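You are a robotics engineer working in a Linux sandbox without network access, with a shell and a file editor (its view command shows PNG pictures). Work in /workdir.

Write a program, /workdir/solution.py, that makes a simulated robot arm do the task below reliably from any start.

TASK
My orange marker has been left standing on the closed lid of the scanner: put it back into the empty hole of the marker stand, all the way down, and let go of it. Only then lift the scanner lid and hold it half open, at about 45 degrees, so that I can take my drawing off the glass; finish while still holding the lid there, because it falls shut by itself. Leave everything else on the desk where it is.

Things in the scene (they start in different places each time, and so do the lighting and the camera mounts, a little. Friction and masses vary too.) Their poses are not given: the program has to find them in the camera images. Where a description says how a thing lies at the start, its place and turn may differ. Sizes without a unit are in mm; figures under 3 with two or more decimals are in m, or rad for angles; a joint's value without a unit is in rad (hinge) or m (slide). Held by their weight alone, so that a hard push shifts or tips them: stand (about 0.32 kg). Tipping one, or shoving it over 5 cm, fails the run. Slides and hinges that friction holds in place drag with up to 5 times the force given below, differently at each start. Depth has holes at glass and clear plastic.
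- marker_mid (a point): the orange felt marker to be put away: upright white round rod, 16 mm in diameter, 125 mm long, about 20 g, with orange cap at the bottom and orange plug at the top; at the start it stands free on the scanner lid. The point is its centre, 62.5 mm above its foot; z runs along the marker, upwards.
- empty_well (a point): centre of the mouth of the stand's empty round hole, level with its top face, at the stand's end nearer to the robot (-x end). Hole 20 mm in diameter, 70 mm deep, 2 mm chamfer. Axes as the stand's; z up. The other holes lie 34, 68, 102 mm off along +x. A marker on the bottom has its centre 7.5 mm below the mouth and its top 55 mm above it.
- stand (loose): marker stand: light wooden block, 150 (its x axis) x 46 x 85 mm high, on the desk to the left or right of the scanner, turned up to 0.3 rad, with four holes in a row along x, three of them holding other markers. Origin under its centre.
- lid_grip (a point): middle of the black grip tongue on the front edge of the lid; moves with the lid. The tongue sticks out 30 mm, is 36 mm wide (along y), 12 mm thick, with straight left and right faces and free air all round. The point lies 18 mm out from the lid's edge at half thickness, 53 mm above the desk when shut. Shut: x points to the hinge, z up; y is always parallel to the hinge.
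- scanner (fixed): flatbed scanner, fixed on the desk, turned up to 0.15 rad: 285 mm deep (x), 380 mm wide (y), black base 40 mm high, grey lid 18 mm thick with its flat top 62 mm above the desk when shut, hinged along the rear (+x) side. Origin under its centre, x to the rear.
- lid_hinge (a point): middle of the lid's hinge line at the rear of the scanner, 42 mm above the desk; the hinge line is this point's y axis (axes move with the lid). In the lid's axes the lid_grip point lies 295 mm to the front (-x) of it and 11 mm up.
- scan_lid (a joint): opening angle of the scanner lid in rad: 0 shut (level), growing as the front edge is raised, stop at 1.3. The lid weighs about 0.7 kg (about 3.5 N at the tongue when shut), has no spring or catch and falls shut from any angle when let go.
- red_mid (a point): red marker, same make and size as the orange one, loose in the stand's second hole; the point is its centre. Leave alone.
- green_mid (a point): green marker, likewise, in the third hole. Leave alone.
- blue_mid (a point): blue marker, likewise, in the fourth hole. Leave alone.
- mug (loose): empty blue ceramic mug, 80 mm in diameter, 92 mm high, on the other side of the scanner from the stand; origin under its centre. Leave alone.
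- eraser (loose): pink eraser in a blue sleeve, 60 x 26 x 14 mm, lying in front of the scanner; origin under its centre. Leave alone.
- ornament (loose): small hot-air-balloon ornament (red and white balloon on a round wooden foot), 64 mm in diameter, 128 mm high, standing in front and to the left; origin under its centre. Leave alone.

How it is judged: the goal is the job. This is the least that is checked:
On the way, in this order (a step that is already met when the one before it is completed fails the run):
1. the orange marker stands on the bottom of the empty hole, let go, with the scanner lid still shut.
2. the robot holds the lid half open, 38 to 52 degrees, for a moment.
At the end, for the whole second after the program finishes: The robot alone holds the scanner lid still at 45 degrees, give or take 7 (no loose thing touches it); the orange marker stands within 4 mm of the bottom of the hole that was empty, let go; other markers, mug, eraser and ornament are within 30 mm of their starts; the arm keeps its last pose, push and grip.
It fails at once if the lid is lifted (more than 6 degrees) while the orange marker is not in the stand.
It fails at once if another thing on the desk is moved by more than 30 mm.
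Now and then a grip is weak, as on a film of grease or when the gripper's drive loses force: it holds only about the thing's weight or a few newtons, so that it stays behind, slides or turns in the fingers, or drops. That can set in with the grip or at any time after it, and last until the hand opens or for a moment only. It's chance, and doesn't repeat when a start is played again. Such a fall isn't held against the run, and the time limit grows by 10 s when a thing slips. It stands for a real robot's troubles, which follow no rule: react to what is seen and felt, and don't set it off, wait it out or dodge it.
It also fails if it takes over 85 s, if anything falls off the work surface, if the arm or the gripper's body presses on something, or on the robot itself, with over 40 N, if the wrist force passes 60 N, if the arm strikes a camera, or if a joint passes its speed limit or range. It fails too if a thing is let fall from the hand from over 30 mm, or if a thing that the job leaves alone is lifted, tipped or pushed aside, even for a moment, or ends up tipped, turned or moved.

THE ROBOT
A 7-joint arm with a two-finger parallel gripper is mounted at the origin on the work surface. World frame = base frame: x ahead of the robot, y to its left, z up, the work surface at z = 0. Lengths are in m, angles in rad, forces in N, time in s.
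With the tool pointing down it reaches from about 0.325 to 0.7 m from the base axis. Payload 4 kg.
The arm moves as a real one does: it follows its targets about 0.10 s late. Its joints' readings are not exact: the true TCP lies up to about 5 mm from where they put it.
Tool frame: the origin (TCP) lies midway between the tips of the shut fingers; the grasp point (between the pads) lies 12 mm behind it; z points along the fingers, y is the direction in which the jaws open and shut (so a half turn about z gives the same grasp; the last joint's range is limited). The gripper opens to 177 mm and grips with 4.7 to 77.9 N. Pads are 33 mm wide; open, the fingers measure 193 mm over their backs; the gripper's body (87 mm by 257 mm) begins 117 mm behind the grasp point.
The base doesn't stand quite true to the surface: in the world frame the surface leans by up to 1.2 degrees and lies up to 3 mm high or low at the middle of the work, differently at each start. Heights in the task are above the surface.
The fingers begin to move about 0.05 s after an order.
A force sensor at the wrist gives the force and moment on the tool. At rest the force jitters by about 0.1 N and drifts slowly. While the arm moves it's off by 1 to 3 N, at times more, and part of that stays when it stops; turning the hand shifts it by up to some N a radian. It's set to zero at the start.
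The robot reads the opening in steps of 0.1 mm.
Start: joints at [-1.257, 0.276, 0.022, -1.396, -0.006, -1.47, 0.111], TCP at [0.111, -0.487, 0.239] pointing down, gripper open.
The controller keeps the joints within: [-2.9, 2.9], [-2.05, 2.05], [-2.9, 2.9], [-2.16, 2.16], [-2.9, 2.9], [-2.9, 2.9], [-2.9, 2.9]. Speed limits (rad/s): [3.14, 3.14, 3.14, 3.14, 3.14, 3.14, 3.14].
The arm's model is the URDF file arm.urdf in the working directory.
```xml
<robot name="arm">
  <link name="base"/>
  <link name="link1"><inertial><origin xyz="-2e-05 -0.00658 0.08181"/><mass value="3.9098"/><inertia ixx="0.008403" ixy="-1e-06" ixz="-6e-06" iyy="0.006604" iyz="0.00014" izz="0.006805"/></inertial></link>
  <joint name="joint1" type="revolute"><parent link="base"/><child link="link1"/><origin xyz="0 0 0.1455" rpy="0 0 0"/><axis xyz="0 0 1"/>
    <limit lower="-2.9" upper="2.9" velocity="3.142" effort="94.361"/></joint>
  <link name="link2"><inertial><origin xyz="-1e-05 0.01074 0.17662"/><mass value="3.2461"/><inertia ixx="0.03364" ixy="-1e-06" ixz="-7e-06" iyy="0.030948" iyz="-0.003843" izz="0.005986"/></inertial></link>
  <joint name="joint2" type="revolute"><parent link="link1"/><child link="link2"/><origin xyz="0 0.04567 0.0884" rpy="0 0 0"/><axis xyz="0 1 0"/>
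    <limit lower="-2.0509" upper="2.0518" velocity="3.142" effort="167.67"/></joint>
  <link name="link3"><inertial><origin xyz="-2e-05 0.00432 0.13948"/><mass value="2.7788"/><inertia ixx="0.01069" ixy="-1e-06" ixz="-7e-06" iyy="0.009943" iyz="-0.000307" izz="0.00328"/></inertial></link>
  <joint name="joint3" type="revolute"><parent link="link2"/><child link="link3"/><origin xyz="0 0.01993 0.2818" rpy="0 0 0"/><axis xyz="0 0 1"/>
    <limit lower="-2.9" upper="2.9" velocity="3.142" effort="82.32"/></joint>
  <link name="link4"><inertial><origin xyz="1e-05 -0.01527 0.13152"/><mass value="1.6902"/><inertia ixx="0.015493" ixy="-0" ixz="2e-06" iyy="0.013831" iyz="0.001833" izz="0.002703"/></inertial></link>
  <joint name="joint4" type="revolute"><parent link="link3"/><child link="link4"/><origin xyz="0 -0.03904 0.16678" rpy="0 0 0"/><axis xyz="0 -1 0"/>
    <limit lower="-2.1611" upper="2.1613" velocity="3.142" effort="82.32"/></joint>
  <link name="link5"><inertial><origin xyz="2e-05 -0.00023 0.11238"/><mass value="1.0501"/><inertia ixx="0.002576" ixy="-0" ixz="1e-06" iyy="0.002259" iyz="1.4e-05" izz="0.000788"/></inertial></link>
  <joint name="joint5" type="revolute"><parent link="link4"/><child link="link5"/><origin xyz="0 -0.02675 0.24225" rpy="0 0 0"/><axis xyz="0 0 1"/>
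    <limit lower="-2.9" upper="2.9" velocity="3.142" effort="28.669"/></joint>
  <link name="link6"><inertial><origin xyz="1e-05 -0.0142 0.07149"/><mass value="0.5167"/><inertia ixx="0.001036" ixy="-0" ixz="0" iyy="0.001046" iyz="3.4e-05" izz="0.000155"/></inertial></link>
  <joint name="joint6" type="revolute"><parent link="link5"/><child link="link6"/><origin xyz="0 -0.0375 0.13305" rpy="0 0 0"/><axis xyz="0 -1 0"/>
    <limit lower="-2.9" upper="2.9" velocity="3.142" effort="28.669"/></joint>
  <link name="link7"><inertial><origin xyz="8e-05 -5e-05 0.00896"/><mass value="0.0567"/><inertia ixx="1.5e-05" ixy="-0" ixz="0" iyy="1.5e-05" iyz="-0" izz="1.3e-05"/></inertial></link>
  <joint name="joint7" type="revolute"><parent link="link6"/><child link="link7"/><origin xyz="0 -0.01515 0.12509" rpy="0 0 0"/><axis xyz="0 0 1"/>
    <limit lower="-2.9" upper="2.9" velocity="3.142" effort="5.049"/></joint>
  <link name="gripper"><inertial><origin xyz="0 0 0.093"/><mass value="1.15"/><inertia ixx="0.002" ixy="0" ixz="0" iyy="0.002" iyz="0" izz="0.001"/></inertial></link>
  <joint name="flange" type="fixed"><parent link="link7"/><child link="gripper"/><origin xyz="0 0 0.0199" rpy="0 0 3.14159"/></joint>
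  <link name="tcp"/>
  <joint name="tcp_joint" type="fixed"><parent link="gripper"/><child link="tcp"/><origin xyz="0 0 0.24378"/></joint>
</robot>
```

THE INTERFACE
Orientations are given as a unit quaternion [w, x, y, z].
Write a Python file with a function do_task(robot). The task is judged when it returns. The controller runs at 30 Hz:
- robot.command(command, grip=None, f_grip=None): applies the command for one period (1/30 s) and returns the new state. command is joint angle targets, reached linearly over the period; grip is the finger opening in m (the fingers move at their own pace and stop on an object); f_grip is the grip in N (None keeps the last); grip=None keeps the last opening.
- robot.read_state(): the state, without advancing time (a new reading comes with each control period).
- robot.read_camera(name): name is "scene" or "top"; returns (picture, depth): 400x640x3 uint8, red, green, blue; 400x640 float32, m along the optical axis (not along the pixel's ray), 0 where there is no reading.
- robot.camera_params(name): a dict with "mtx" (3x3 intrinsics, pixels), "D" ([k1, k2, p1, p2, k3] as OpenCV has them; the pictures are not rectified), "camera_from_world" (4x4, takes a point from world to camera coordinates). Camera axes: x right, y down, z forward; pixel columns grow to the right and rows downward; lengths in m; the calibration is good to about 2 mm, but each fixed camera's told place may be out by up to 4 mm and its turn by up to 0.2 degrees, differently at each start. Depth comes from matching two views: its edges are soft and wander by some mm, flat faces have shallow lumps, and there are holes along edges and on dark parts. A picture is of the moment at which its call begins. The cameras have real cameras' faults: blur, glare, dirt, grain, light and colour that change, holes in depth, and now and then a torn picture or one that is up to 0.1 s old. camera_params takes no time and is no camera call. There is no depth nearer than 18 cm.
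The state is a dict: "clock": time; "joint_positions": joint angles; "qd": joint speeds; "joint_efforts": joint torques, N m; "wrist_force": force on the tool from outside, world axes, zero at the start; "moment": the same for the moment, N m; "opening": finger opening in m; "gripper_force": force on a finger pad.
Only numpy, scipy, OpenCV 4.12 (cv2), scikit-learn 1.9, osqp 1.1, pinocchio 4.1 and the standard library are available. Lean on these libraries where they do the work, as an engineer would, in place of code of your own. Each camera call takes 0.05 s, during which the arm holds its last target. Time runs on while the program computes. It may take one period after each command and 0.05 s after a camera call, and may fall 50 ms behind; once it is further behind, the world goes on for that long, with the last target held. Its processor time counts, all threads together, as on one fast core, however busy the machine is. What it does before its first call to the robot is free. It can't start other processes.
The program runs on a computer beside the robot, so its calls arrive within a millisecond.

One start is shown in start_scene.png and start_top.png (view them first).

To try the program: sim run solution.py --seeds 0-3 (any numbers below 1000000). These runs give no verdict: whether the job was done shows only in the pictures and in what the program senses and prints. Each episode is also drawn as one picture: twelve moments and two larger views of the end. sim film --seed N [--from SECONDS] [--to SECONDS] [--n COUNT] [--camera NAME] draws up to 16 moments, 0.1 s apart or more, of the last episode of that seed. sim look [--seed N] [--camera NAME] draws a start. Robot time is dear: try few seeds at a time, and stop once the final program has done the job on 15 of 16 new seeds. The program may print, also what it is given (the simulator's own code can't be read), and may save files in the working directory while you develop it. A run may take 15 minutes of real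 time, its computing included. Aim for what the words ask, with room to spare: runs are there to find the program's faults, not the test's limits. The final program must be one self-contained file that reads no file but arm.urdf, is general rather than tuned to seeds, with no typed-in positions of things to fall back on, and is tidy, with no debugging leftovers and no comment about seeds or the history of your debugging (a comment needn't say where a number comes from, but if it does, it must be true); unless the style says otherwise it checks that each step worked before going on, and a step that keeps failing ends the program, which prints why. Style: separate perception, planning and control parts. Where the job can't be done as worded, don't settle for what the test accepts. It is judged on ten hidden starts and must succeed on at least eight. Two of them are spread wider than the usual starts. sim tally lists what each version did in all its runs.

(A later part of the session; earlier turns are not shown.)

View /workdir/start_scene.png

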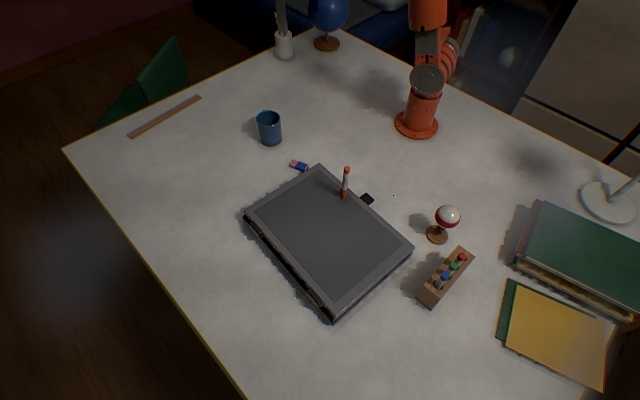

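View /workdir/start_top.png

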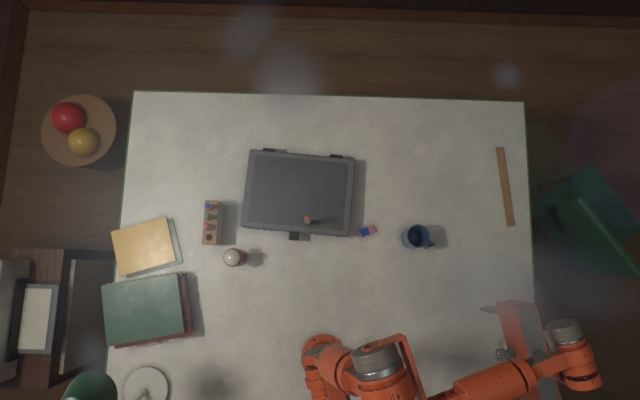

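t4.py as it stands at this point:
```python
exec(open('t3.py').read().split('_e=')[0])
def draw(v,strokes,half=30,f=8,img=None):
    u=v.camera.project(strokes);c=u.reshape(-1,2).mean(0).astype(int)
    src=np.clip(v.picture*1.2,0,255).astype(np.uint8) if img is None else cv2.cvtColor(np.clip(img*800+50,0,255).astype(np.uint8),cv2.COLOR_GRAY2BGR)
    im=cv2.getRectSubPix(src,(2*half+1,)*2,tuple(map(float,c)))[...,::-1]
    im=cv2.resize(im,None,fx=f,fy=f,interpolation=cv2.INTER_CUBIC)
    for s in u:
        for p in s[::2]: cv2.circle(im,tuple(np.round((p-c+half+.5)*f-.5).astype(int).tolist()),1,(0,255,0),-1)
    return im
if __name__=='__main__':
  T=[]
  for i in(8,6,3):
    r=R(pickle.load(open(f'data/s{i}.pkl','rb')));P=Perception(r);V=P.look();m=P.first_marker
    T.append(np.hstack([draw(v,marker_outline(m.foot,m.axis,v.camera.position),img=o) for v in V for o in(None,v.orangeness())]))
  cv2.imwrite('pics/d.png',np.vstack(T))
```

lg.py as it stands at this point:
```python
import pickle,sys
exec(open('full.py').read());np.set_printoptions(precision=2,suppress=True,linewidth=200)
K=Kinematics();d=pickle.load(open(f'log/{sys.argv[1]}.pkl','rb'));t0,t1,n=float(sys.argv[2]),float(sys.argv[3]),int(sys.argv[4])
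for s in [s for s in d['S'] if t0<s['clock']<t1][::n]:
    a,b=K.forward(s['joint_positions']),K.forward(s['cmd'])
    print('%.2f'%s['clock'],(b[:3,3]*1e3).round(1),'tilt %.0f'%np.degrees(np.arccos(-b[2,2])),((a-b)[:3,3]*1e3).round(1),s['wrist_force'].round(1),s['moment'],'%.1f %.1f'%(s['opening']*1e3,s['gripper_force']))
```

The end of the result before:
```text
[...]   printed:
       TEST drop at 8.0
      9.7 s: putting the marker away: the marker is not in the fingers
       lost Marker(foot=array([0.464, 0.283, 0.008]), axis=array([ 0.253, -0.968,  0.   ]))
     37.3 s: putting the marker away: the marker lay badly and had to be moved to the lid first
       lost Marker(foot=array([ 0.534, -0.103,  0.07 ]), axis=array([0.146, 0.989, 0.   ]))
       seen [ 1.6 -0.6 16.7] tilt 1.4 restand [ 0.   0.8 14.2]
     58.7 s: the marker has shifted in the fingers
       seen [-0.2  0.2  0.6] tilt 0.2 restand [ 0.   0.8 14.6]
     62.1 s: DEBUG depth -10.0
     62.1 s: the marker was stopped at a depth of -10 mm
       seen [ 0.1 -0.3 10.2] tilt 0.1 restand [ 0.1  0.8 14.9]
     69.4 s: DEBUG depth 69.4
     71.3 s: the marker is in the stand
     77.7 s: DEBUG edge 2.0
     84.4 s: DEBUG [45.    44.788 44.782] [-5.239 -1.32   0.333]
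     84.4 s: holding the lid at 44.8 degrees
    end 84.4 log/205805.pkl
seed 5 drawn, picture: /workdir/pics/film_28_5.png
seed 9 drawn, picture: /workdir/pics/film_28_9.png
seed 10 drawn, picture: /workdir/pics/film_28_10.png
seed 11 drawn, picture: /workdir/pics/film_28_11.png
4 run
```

```bash
cd /workdir; cat > t5.py <<'E'
from t4 import *
import sys
class L:
    def __init__(s,d):s.d=d;s.k=0
    def camera_params(s,n):return s.d['P'][n]
def load(key):
    d=pickle.load(open(f'log/{key}.pkl','rb'));r=L(d)
    def view(cam,i):
        v=View.__new__(View);v.camera=cam;v.picture=d['I'][i][2].astype(np.float32);v.depth=d['I'][i][3];return v
    Camera.look=lambda s,n:view(s,0 if s.name=='top' else 1)
    return d,Perception(r),view
if __name__=='__main__':
  T=[]
  for key in sys.argv[1:]:
    d,P,view=load(key)
    for n in d['notes']:
        if n[0]=='held' and n[5]:
            v=view(P.side,n[1]);S=apply(P.stand,stand_outline(apply(np.linalg.inv(P.stand),P.side.position)))
            T.append(draw(v,np.concatenate([marker_outline(*n[5],P.side.position,.07)]*4+[S]),30,8))
            pts=facing_points(n[5][0],n[5][1],np.arange(.006,.06,.004),P.side.position)
            dd=sample(v.depth,P.side.project(pts),0)*P.side.depth_scale-(pts-P.side.position)@P.side.pose[:3,2]
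            print(key,'depth-fit',(dd*1e3).round(0))
  while len(T)%4:T.append(T[0]*0)
  cv2.imwrite('pics/d.png',np.vstack([np.hstack(T[k:k+4]) for k in range(0,len(T),4)]))
E
python3 t5.py 151213 205805 206328 022370 110698 167347 100030; python3 lg.py 151213 52.3 53.9 2;python3 lg.py 151213 63.9 66.6 4; python3 lg.py 205805 9 59 30
```

View /workdir/pics/d.png

```text
151213 depth-fit [ 6. -0. -1. -2. -0. -2. -3. -3. -2.  0.  1. -0.  1.  3.]
151213 depth-fit [ 2. -0. -1. -2.  0. -4. -2. -4. -3. -3. -1. -2. -1. -2.]
205805 depth-fit [21. 14. 10. 12. 11. 12. 10. 11. 11. 11. 11.  9. 10.  9.]
205805 depth-fit [ 9.  7.  9.  8. 11.  9. 11. 10. 11. 11. 12. 11. 11. 10.]
205805 depth-fit [15. 11. 10. 10. 10.  9. 10. 11. 12. 12. 11. 11. 11.  9.]
206328 depth-fit [ 6.  6.  5.  7.  7.  8.  9.  7.  8.  9.  8. 11. 10. 12.]
206328 depth-fit [31. 15. 13. 10.  7. 10.  9. 10. 10. 10.  6.  8.  8.  8.]
206328 depth-fit [nan 35.  9.  9. 10. 11. 11. 12.  8.  7.  9. 11. 12. 11.]
022370 depth-fit [nan 45. 30. 29. 23. 17.  9. 10. 11. 11.  9.  8.  8.  7.]
110698 depth-fit [ 9.  1.  3.  1.  3.  1.  4.  3.  3.  3.  2.  3.  1. -1.]
167347 depth-fit [25. 18. 21.  4.  7. 11.  1.  2.  4.  6.  4.  4.  4.  5.]
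100030 depth-fit [45. 18.  7.  3.  5.  4.  6.  8.  2.  2.  3.  5.  6.  9.]
52.33 [414.9 271.  186.9] tilt 44 [-0.2  0.4  0.9] [-0.2  0.  -0.1] [0.37 0.71 0.01] 15.2 25.0
52.40 [414.9 271.  186.1] tilt 44 [-0.1  0.3  0.9] [-0.   0.  -0.3] [ 0.36  0.72 -0.01] 15.2 25.0
52.47 [414.9 271.  185.3] tilt 44 [-0.1  0.2  1. ] [-0.2  0.2 -0.7] [ 0.36  0.71 -0.02] 15.2 25.0
52.53 [414.9 271.  184.5] tilt 44 [-0.1  0.1  1. ] [ 0.  -0.3 -0.5] [ 0.36  0.72 -0.  ] 15.2 25.0
52.60 [414.9 271.  183.7] tilt 44 [-0.  0.  1.] [-0.  -0.  -0.3] [ 0.37  0.72 -0.01] 15.2 25.0
52.67 [414.9 271.  182.9] tilt 44 [0. 0. 1.] [-0.2 -0.2  0.2] [ 0.36  0.73 -0.  ] 15.2 25.0
52.73 [414.9 271.  182.1] tilt 44 [ 0. -0.  1.] [-0.1  0.  -0.3] [ 0.36  0.72 -0.  ] 15.2 25.0
52.80 [414.9 271.  181.3] tilt 44 [ 0. -0.  1.] [ 0.   0.4 -0.3] [ 0.35  0.72 -0.01] 15.2 25.0
52.87 [414.8 271.  180.5] tilt 44 [ 0. -0.  1.] [-0.4  0.4 -0.3] [ 0.36  0.71 -0.01] 15.2 25.0
52.93 [414.8 271.  179.7] tilt 44 [ 0. -0.  1.] [-0.4 -0.2 -0.5] [ 0.36  0.72 -0.  ] 15.2 25.0
53.00 [414.8 271.  178.9] tilt 44 [0. 0. 1.] [-0.  -0.2 -0.6] [0.37 0.72 0.01] 15.2 25.0
53.07 [414.8 271.  178.1] tilt 44 [ 0.1 -0.   1.1] [-0.5 -0.2  0.9] [ 0.23  0.5  -0.03] 15.2 25.0
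53.13 [414.8 271.  177.7] tilt 44 [0.5 0.1 1.5] [-0.5  0.   3.6] [ 0.02  0.18 -0.06] 15.2 25.0
53.20 [414.8 271.  177.8] tilt 44 [0.8 0.1 1.4] [-0.7 -0.   4.4] [-0.06 -0.02 -0.05] 15.2 25.0
53.27 [414.8 271.  177.9] tilt 44 [0.8 0.1 1.2] [-0.7 -0.3  5.1] [-0.12 -0.11 -0.08] 15.2 25.0
53.33 [414.8 271.  178. ] tilt 44 [0.8 0.1 1.1] [-0.7 -0.3  5. ] [-0.13 -0.09 -0.07] 15.2 25.0
53.40 [414.8 271.  178.1] tilt 44 [0.8 0.1 1. ] [-0.7 -0.2  5. ] [-0.13 -0.1  -0.06] 15.2 25.0
53.47 [414.8 271.  178.2] tilt 44 [0.8 0.1 0.9] [-0.7 -0.2  4.9] [-0.12 -0.09 -0.06] 15.2 25.0
53.53 [414.8 271.  178.4] tilt 44 [0.8 0.1 0.8] [-0.6 -0.3  5.1] [-0.13 -0.12 -0.06] 15.2 25.0
53.60 [414.8 271.  178.4] tilt 44 [0.8 0.1 0.7] [-0.7 -0.2  5. ] [-0.12 -0.11 -0.06] 15.2 25.0
53.67 [414.8 271.  178.9] tilt 44 [0.8 0.1 0.2] [-0.6 -0.2  5. ] [-0.12 -0.11 -0.06] 15.2 25.0
53.73 [414.8 271.  180.1] tilt 44 [ 0.8  0.1 -1. ] [-0.9 -0.1  4.8] [-0.09 -0.12 -0.05] 15.2 25.0
53.80 [414.9 271.  181.4] tilt 44 [ 0.8  0.1 -2.3] [-0.5  0.3  4.8] [-0.02 -0.09  0.  ] 15.2 25.0
53.87 [414.9 271.  182.2] tilt 44 [ 0.6 -0.4 -3. ] [-0.7  0.3  3.1] [0.18 0.22 0.05] 15.2 25.0
63.91 [411.6 274.4 178. ] tilt 44 [0.9 0.6 1.2] [-0.6 -0.6  6.1] [-0.18 -0.24 -0.08] 15.2 25.0
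64.04 [411.6 274.4 178.4] tilt 44 [0.9 0.7 0.8] [-0.5 -0.5  6. ] [-0.18 -0.26 -0.06] 15.2 25.0
64.17 [411.6 274.4 180.5] tilt 44 [ 0.9  0.7 -1.4] [-0.6 -0.3  6. ] [-0.14 -0.25 -0.04] 15.2 25.0
64.31 [411.6 274.4 182.2] tilt 44 [ 0.2  0.1 -2.9] [-0.6  0.7  0.9] [0.36 0.48 0.07] 15.2 25.0
64.44 [411.1 273.5 182.5] tilt 44 [ 0.1  0.3 -2.4] [-0.4  0.2 -0.5] [0.38 0.72 0.02] 15.2 25.0
64.58 [409.7 271.1 183.2] tilt 44 [ 1.1  2.6 -0.6] [0.5 0.  0.4] [0.37 0.7  0.01] 15.2 25.0
64.71 [409.7 271.  183.2] tilt 44 [0.4 1.4 0.4] [-0.4 -0.3 -0.4] [ 0.35  0.74 -0.01] 15.2 25.0
64.84 [409.7 271.  183.2] tilt 44 [0.2 0.8 0.2] [-0.1 -0.4 -0.2] [ 0.36  0.72 -0.  ] 15.2 25.0
64.97 [409.7 271.  183.2] tilt 44 [0.1 0.4 0.1] [-0.1  0.  -0.1] [ 0.37  0.72 -0.  ] 15.2 25.0
65.11 [409.7 271.  183.2] tilt 44 [0.  0.3 0. ] [-0.1 -0.  -0.3] [0.36 0.73 0.01] 15.2 25.0
65.24 [409.7 271.  182.6] tilt 44 [-0.   0.1  0.6] [-0.1 -0.1 -0.2] [ 0.36  0.72 -0.  ] 15.2 25.0
65.38 [409.6 271.  181. ] tilt 44 [-0.3 -0.7  1.7] [-0.1  0.  -0.2] [ 0.36  0.71 -0.01] 15.2 25.0
65.51 [409.6 271.  179.4] tilt 44 [-0.6 -0.8  2.1] [-0.1  0.1 -0.4] [ 0.37  0.71 -0.01] 15.2 25.0
65.64 [409.6 271.  177.8] tilt 44 [-0.5 -0.4  1.7] [ 0.   0.5 -0.4] [0.35 0.7  0.  ] 15.2 25.0
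65.78 [409.6 271.  177. ] tilt 44 [-0.2  0.2  1. ] [ 0.  -0.1 -0.9] [ 0.35  0.74 -0.02] 15.2 25.0
65.91 [409.6 271.  176. ] tilt 44 [-0.3  0.1  0.8] [ 0.1 -0.2 -0.4] [ 0.32  0.67 -0.01] 15.2 25.0
66.04 [409.6 271.  174.4] tilt 44 [-0.4  0.1  0.9] [-0.1  0.3 -0.5] [ 0.32  0.68 -0.01] 15.2 25.0
66.17 [409.6 270.9 172.8] tilt 44 [-0.3  0.3  0.9] [-0.1  0.2 -0.1] [ 0.32  0.67 -0.02] 15.2 25.0
66.31 [409.5 270.9 171.2] tilt 44 [-0.3  0.4  0.9] [-0.2 -0.4 -0. ] [ 0.32  0.66 -0.02] 15.2 25.0
66.44 [409.5 270.9 169. ] tilt 44 [-0.3  0.5  1.5] [-0.4 -0.2 -0.2] [ 0.31  0.66 -0.01] 15.2 25.0
66.58 [409.5 270.9 165.4] tilt 44 [-0.3  0.6  2.3] [-0.   0.2 -0.1] [ 0.3   0.64 -0.02] 15.2 25.0
9.03 [433.5 288.6 250.8] tilt 0 [  7.  -11.7   0.4] [-1.1 -1.7  0.5] [ 0.02  0.01 -0.  ] 0.4 0.0
10.03 [413.8 324.5 250.2] tilt 0 [-1.7  2.5  0. ] [-0.1  0.3  0.4] [0.01 0.02 0.  ] 0.4 0.0
11.03 [513.6  79.4 247.3] tilt 0 [-5.9 38.  -0.6] [1.1 2.4 0.9] [ 0.05 -0.04 -0.  ] 0.4 0.0
12.03 [ 330.5 -384.5  241.3] tilt 0 [28.  23.8 -0.4] [-0.5  0.9  2.5] [-0.06 -0.02 -0.  ] 0.4 0.0
13.03 [ 116.8 -487.2  238.4] tilt 0 [ 2.   0.2 -0.3] [-0.3 -1.2  0.3] [-0.01  0.04  0.  ] 0.4 0.0
14.91 [ 159.7 -475.9  234.2] tilt 1 [-14.9  -4.4   2.7] [-0.5  0.5 -0.4] [-0.03  0.06 -0.  ] 44.0 0.0
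15.91 [ 472.2 -201.8  199.8] tilt 8 [-20.5 -40.6   5.3] [ 0.4 -1.6 -0.3] [-0.15  0.03 -0.01] 44.0 0.0
16.91 [490.8 192.6 172.7] tilt 14 [  4.6 -12.5   3. ] [0.5 1.7 0.6] [-0.22 -0.03 -0.  ] 44.0 0.0
17.91 [478.8 224.   76.2] tilt 15 [ 0.7 -0.9 26.4] [-0.9 -0.1  2.6] [-0.3  -0.07 -0.  ] 44.0 0.0
18.91 [479.  223.7  43.4] tilt 15 [ 0.7 -0.6  0.2] [ 0.1 -0.1  0.3] [-0.29 -0.05 -0.  ] 44.0 0.0
19.91 [479.1 223.6  21.6] tilt 15 [-0.   0.1  0. ] [ 0.1 -0.4  0.2] [-0.28 -0.06 -0.01] 44.0 0.0
20.91 [479.1 223.5   8.4] tilt 15 [-0.1  0.2  1.2] [-0.2 -0.4  0.1] [-0.29 -0.06 -0.  ] 44.0 0.0
21.91 [479.2 223.4  -4.5] tilt 15 [ 0.  -0.   1.1] [-0.  -0.5  7.5] [-0.12  0.07  0.01] 44.0 3.7
22.91 [479.2 223.3  -2.4] tilt 15 [ 0. -0. -1.] [ 0.1 -0.   7.5] [0.04 0.04 0.  ] 44.0 3.6
23.91 [479.2 223.4   2.4] tilt 15 [-0.9  0.  -5.7] [-0.1  0.5  3.5] [ 0.01 -0.    0.  ] 15.5 25.3
24.91 [478.9 223.8  68. ] tilt 15 [ -0.6   0.2 -15. ] [-0.3 -0.4 -0.5] [-0.27 -0.09 -0.02] 15.5 25.0
25.91 [478.5 224.3 170.5] tilt 15 [-0.4 -0.3  0.1] [-0.  -0.2  0.1] [-0.32 -0.08  0.  ] 15.5 25.0
26.91 [484.4 206.4 169.4] tilt 12 [-1.4  2.9  0.3] [-0.6  0.4 -0.1] [-0.27 -0.06 -0.  ] 15.5 25.0
27.91 [501.4 150.2 172.4] tilt 6 [-2.   6.9 -0.5] [ 0.5 -0.4  0.5] [-0.13 -0.04  0.01] 15.5 25.0
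28.91 [522.   70.9 175.9] tilt 4 [-0.8  8.7  0.4] [ 2.  -0.7  0.1] [ 0.05 -0.04  0.  ] 15.5 25.0
29.91 [537.1   0.7 171.1] tilt 11 [1.1 6.9 1.8] [ 0.9  0.7 -0.3] [ 0.22 -0.04  0.  ] 15.5 25.0
30.91 [543.5 -34.  172. ] tilt 15 [0.6 2.2 0.4] [ 0.6 -0.1  0. ] [ 0.32 -0.03  0.  ] 15.5 25.0
31.91 [544.2 -38.  157. ] tilt 15 [-0.6 -0.2  9.3] [ 0.1 -0.2 -0.3] [ 0.31 -0.02  0.01] 15.5 25.0
32.91 [544.5 -38.4  96.8] tilt 15 [ 0.1 -0.   0.9] [-0.1  0.4 -0.1] [ 0.34 -0.02 -0.01] 15.5 25.0
33.91 [544.6 -38.5  77. ] tilt 15 [-0.   0.   1.7] [0.1 0.1 0. ] [ 0.34 -0.03  0.01] 15.5 25.0
34.91 [544.7 -38.7  58.6] tilt 15 [0.  0.1 2. ] [-0.2  0.3  8.1] [-0.05  0.1  -0.02] 15.5 28.8
35.91 [544.7 -38.5  71.4] tilt 16 [-4.1 -1.9 -8.4] [-0.4  0.3 -0. ] [ 0.37 -0.   -0.01] 27.0 0.0
36.91 [544.1 -37.6 184.7] tilt 16 [-0.1 -0.3 -4.3] [-0.  -0.5  0.2] [ 0.32 -0.02  0.01] 27.0 0.0
37.91 [543.6 -39.6 229.8] tilt 16 [0.2 2.3 0.1] [-0.3  0.1  0.5] [ 0.31 -0.02  0.01] 27.0 0.0
38.91 [ 395.8 -339.1  231.5] tilt 8 [32.2 34.7  0.9] [ 2.5  0.8 -2.1] [ 0.11 -0.19  0.  ] 27.0 0.0
39.91 [ 115.3 -487.5  238.3] tilt 0 [ 2.6 -0.1  1.4] [-1.8 -0.9 -0.3] [-0.01  0.06  0.  ] 27.0 0.0
41.66 [ 215.2 -452.9  217.2] tilt 8 [-30.  -11.6   5.1] [ 0.  -1.8 -0.4] [-0.08 -0.04 -0.01] 44.0 0.0
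42.66 [ 527.1 -100.5  179.7] tilt 40 [-10.2 -27.6  -1.9] [-0.5 -1.  -0.4] [ 0.69 -0.34  0.03] 44.0 0.0
43.66 [547.7  -6.3 132.8] tilt 45 [ 1.2 -2.  20.2] [-1.8 -0.7 -0.2] [ 0.84 -0.1  -0.01] 44.0 0.0
44.66 [547.9  -6.5 102.1] tilt 45 [ 0.1 -0.   4.9] [0.  0.4 0.3] [ 0.81 -0.09  0.  ] 44.0 0.0
45.66 [547.9  -6.6  89.1] tilt 45 [-0.2  0.2  1.1] [0.1 0.2 0.1] [ 0.82 -0.11  0.  ] 44.0 0.0
46.66 [548.   -6.7  75.1] tilt 45 [-0.  -0.1  1.2] [0.1 0.1 0.4] [ 0.82 -0.1   0.01] 44.0 0.0
47.66 [548.1  -6.6  68.8] tilt 46 [ 0.1 -0.  -1. ] [-1.9  1.   5.4] [ 0.04  0.41 -0.34] 44.0 2.7
48.66 [548.1  -6.6  68.8] tilt 46 [-0.3 -0.7 -0.9] [-0.7  0.9  2.5] [ 0.52  0.07 -0.1 ] 28.1 1.2
49.66 [547.9  -6.4  95. ] tilt 46 [ 0.2 -0.9 -6.1] [-0.8 -0.3  0. ] [ 0.86 -0.11  0.01] 15.2 24.8
50.66 [547.5  -5.8 178.8] tilt 46 [-0.3  0.5 -5.8] [0.3 0.2 0.7] [ 0.81 -0.11  0.01] 15.2 24.8
51.66 [547.3   3.  182.2] tilt 45 [ 0.2 -2.   0.2] [-0.5  1.   0. ] [ 0.87 -0.1   0.02] 15.2 24.8
52.66 [542.6  56.4 195.6] tilt 45 [ 0.9 -6.5 -1.4] [ 0.6  0.8 -0.1] [0.87 0.02 0.01] 15.2 24.8
53.66 [519.5 151.3 218.8] tilt 45 [ 2.9 -8.7 -1.8] [-0.1  0.9  1.1] [0.83 0.26 0.01] 15.2 24.8
54.66 [473.3 248.5 243.9] tilt 45 [ 4.3 -7.3 -2.1] [ 0.6 -0.1  1.1] [0.69 0.5  0.  ] 15.2 24.8
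55.66 [428.3 310.4 258.9] tilt 45 [ 2.7 -3.4  0.3] [0.4 0.5 0.4] [ 0.53  0.66 -0.01] 15.2 24.8
56.66 [410.5 330.2 261.7] tilt 45 [ 0.4 -0.3 -0.1] [-0.3  0.4  0.4] [ 0.46  0.72 -0.  ] 15.2 24.8
57.66 [410.1 330.5 223.9] tilt 45 [-0.6  0.4  0.9] [-0.5  0.1 -0.6] [ 0.48  0.74 -0.01] 15.2 24.8
```

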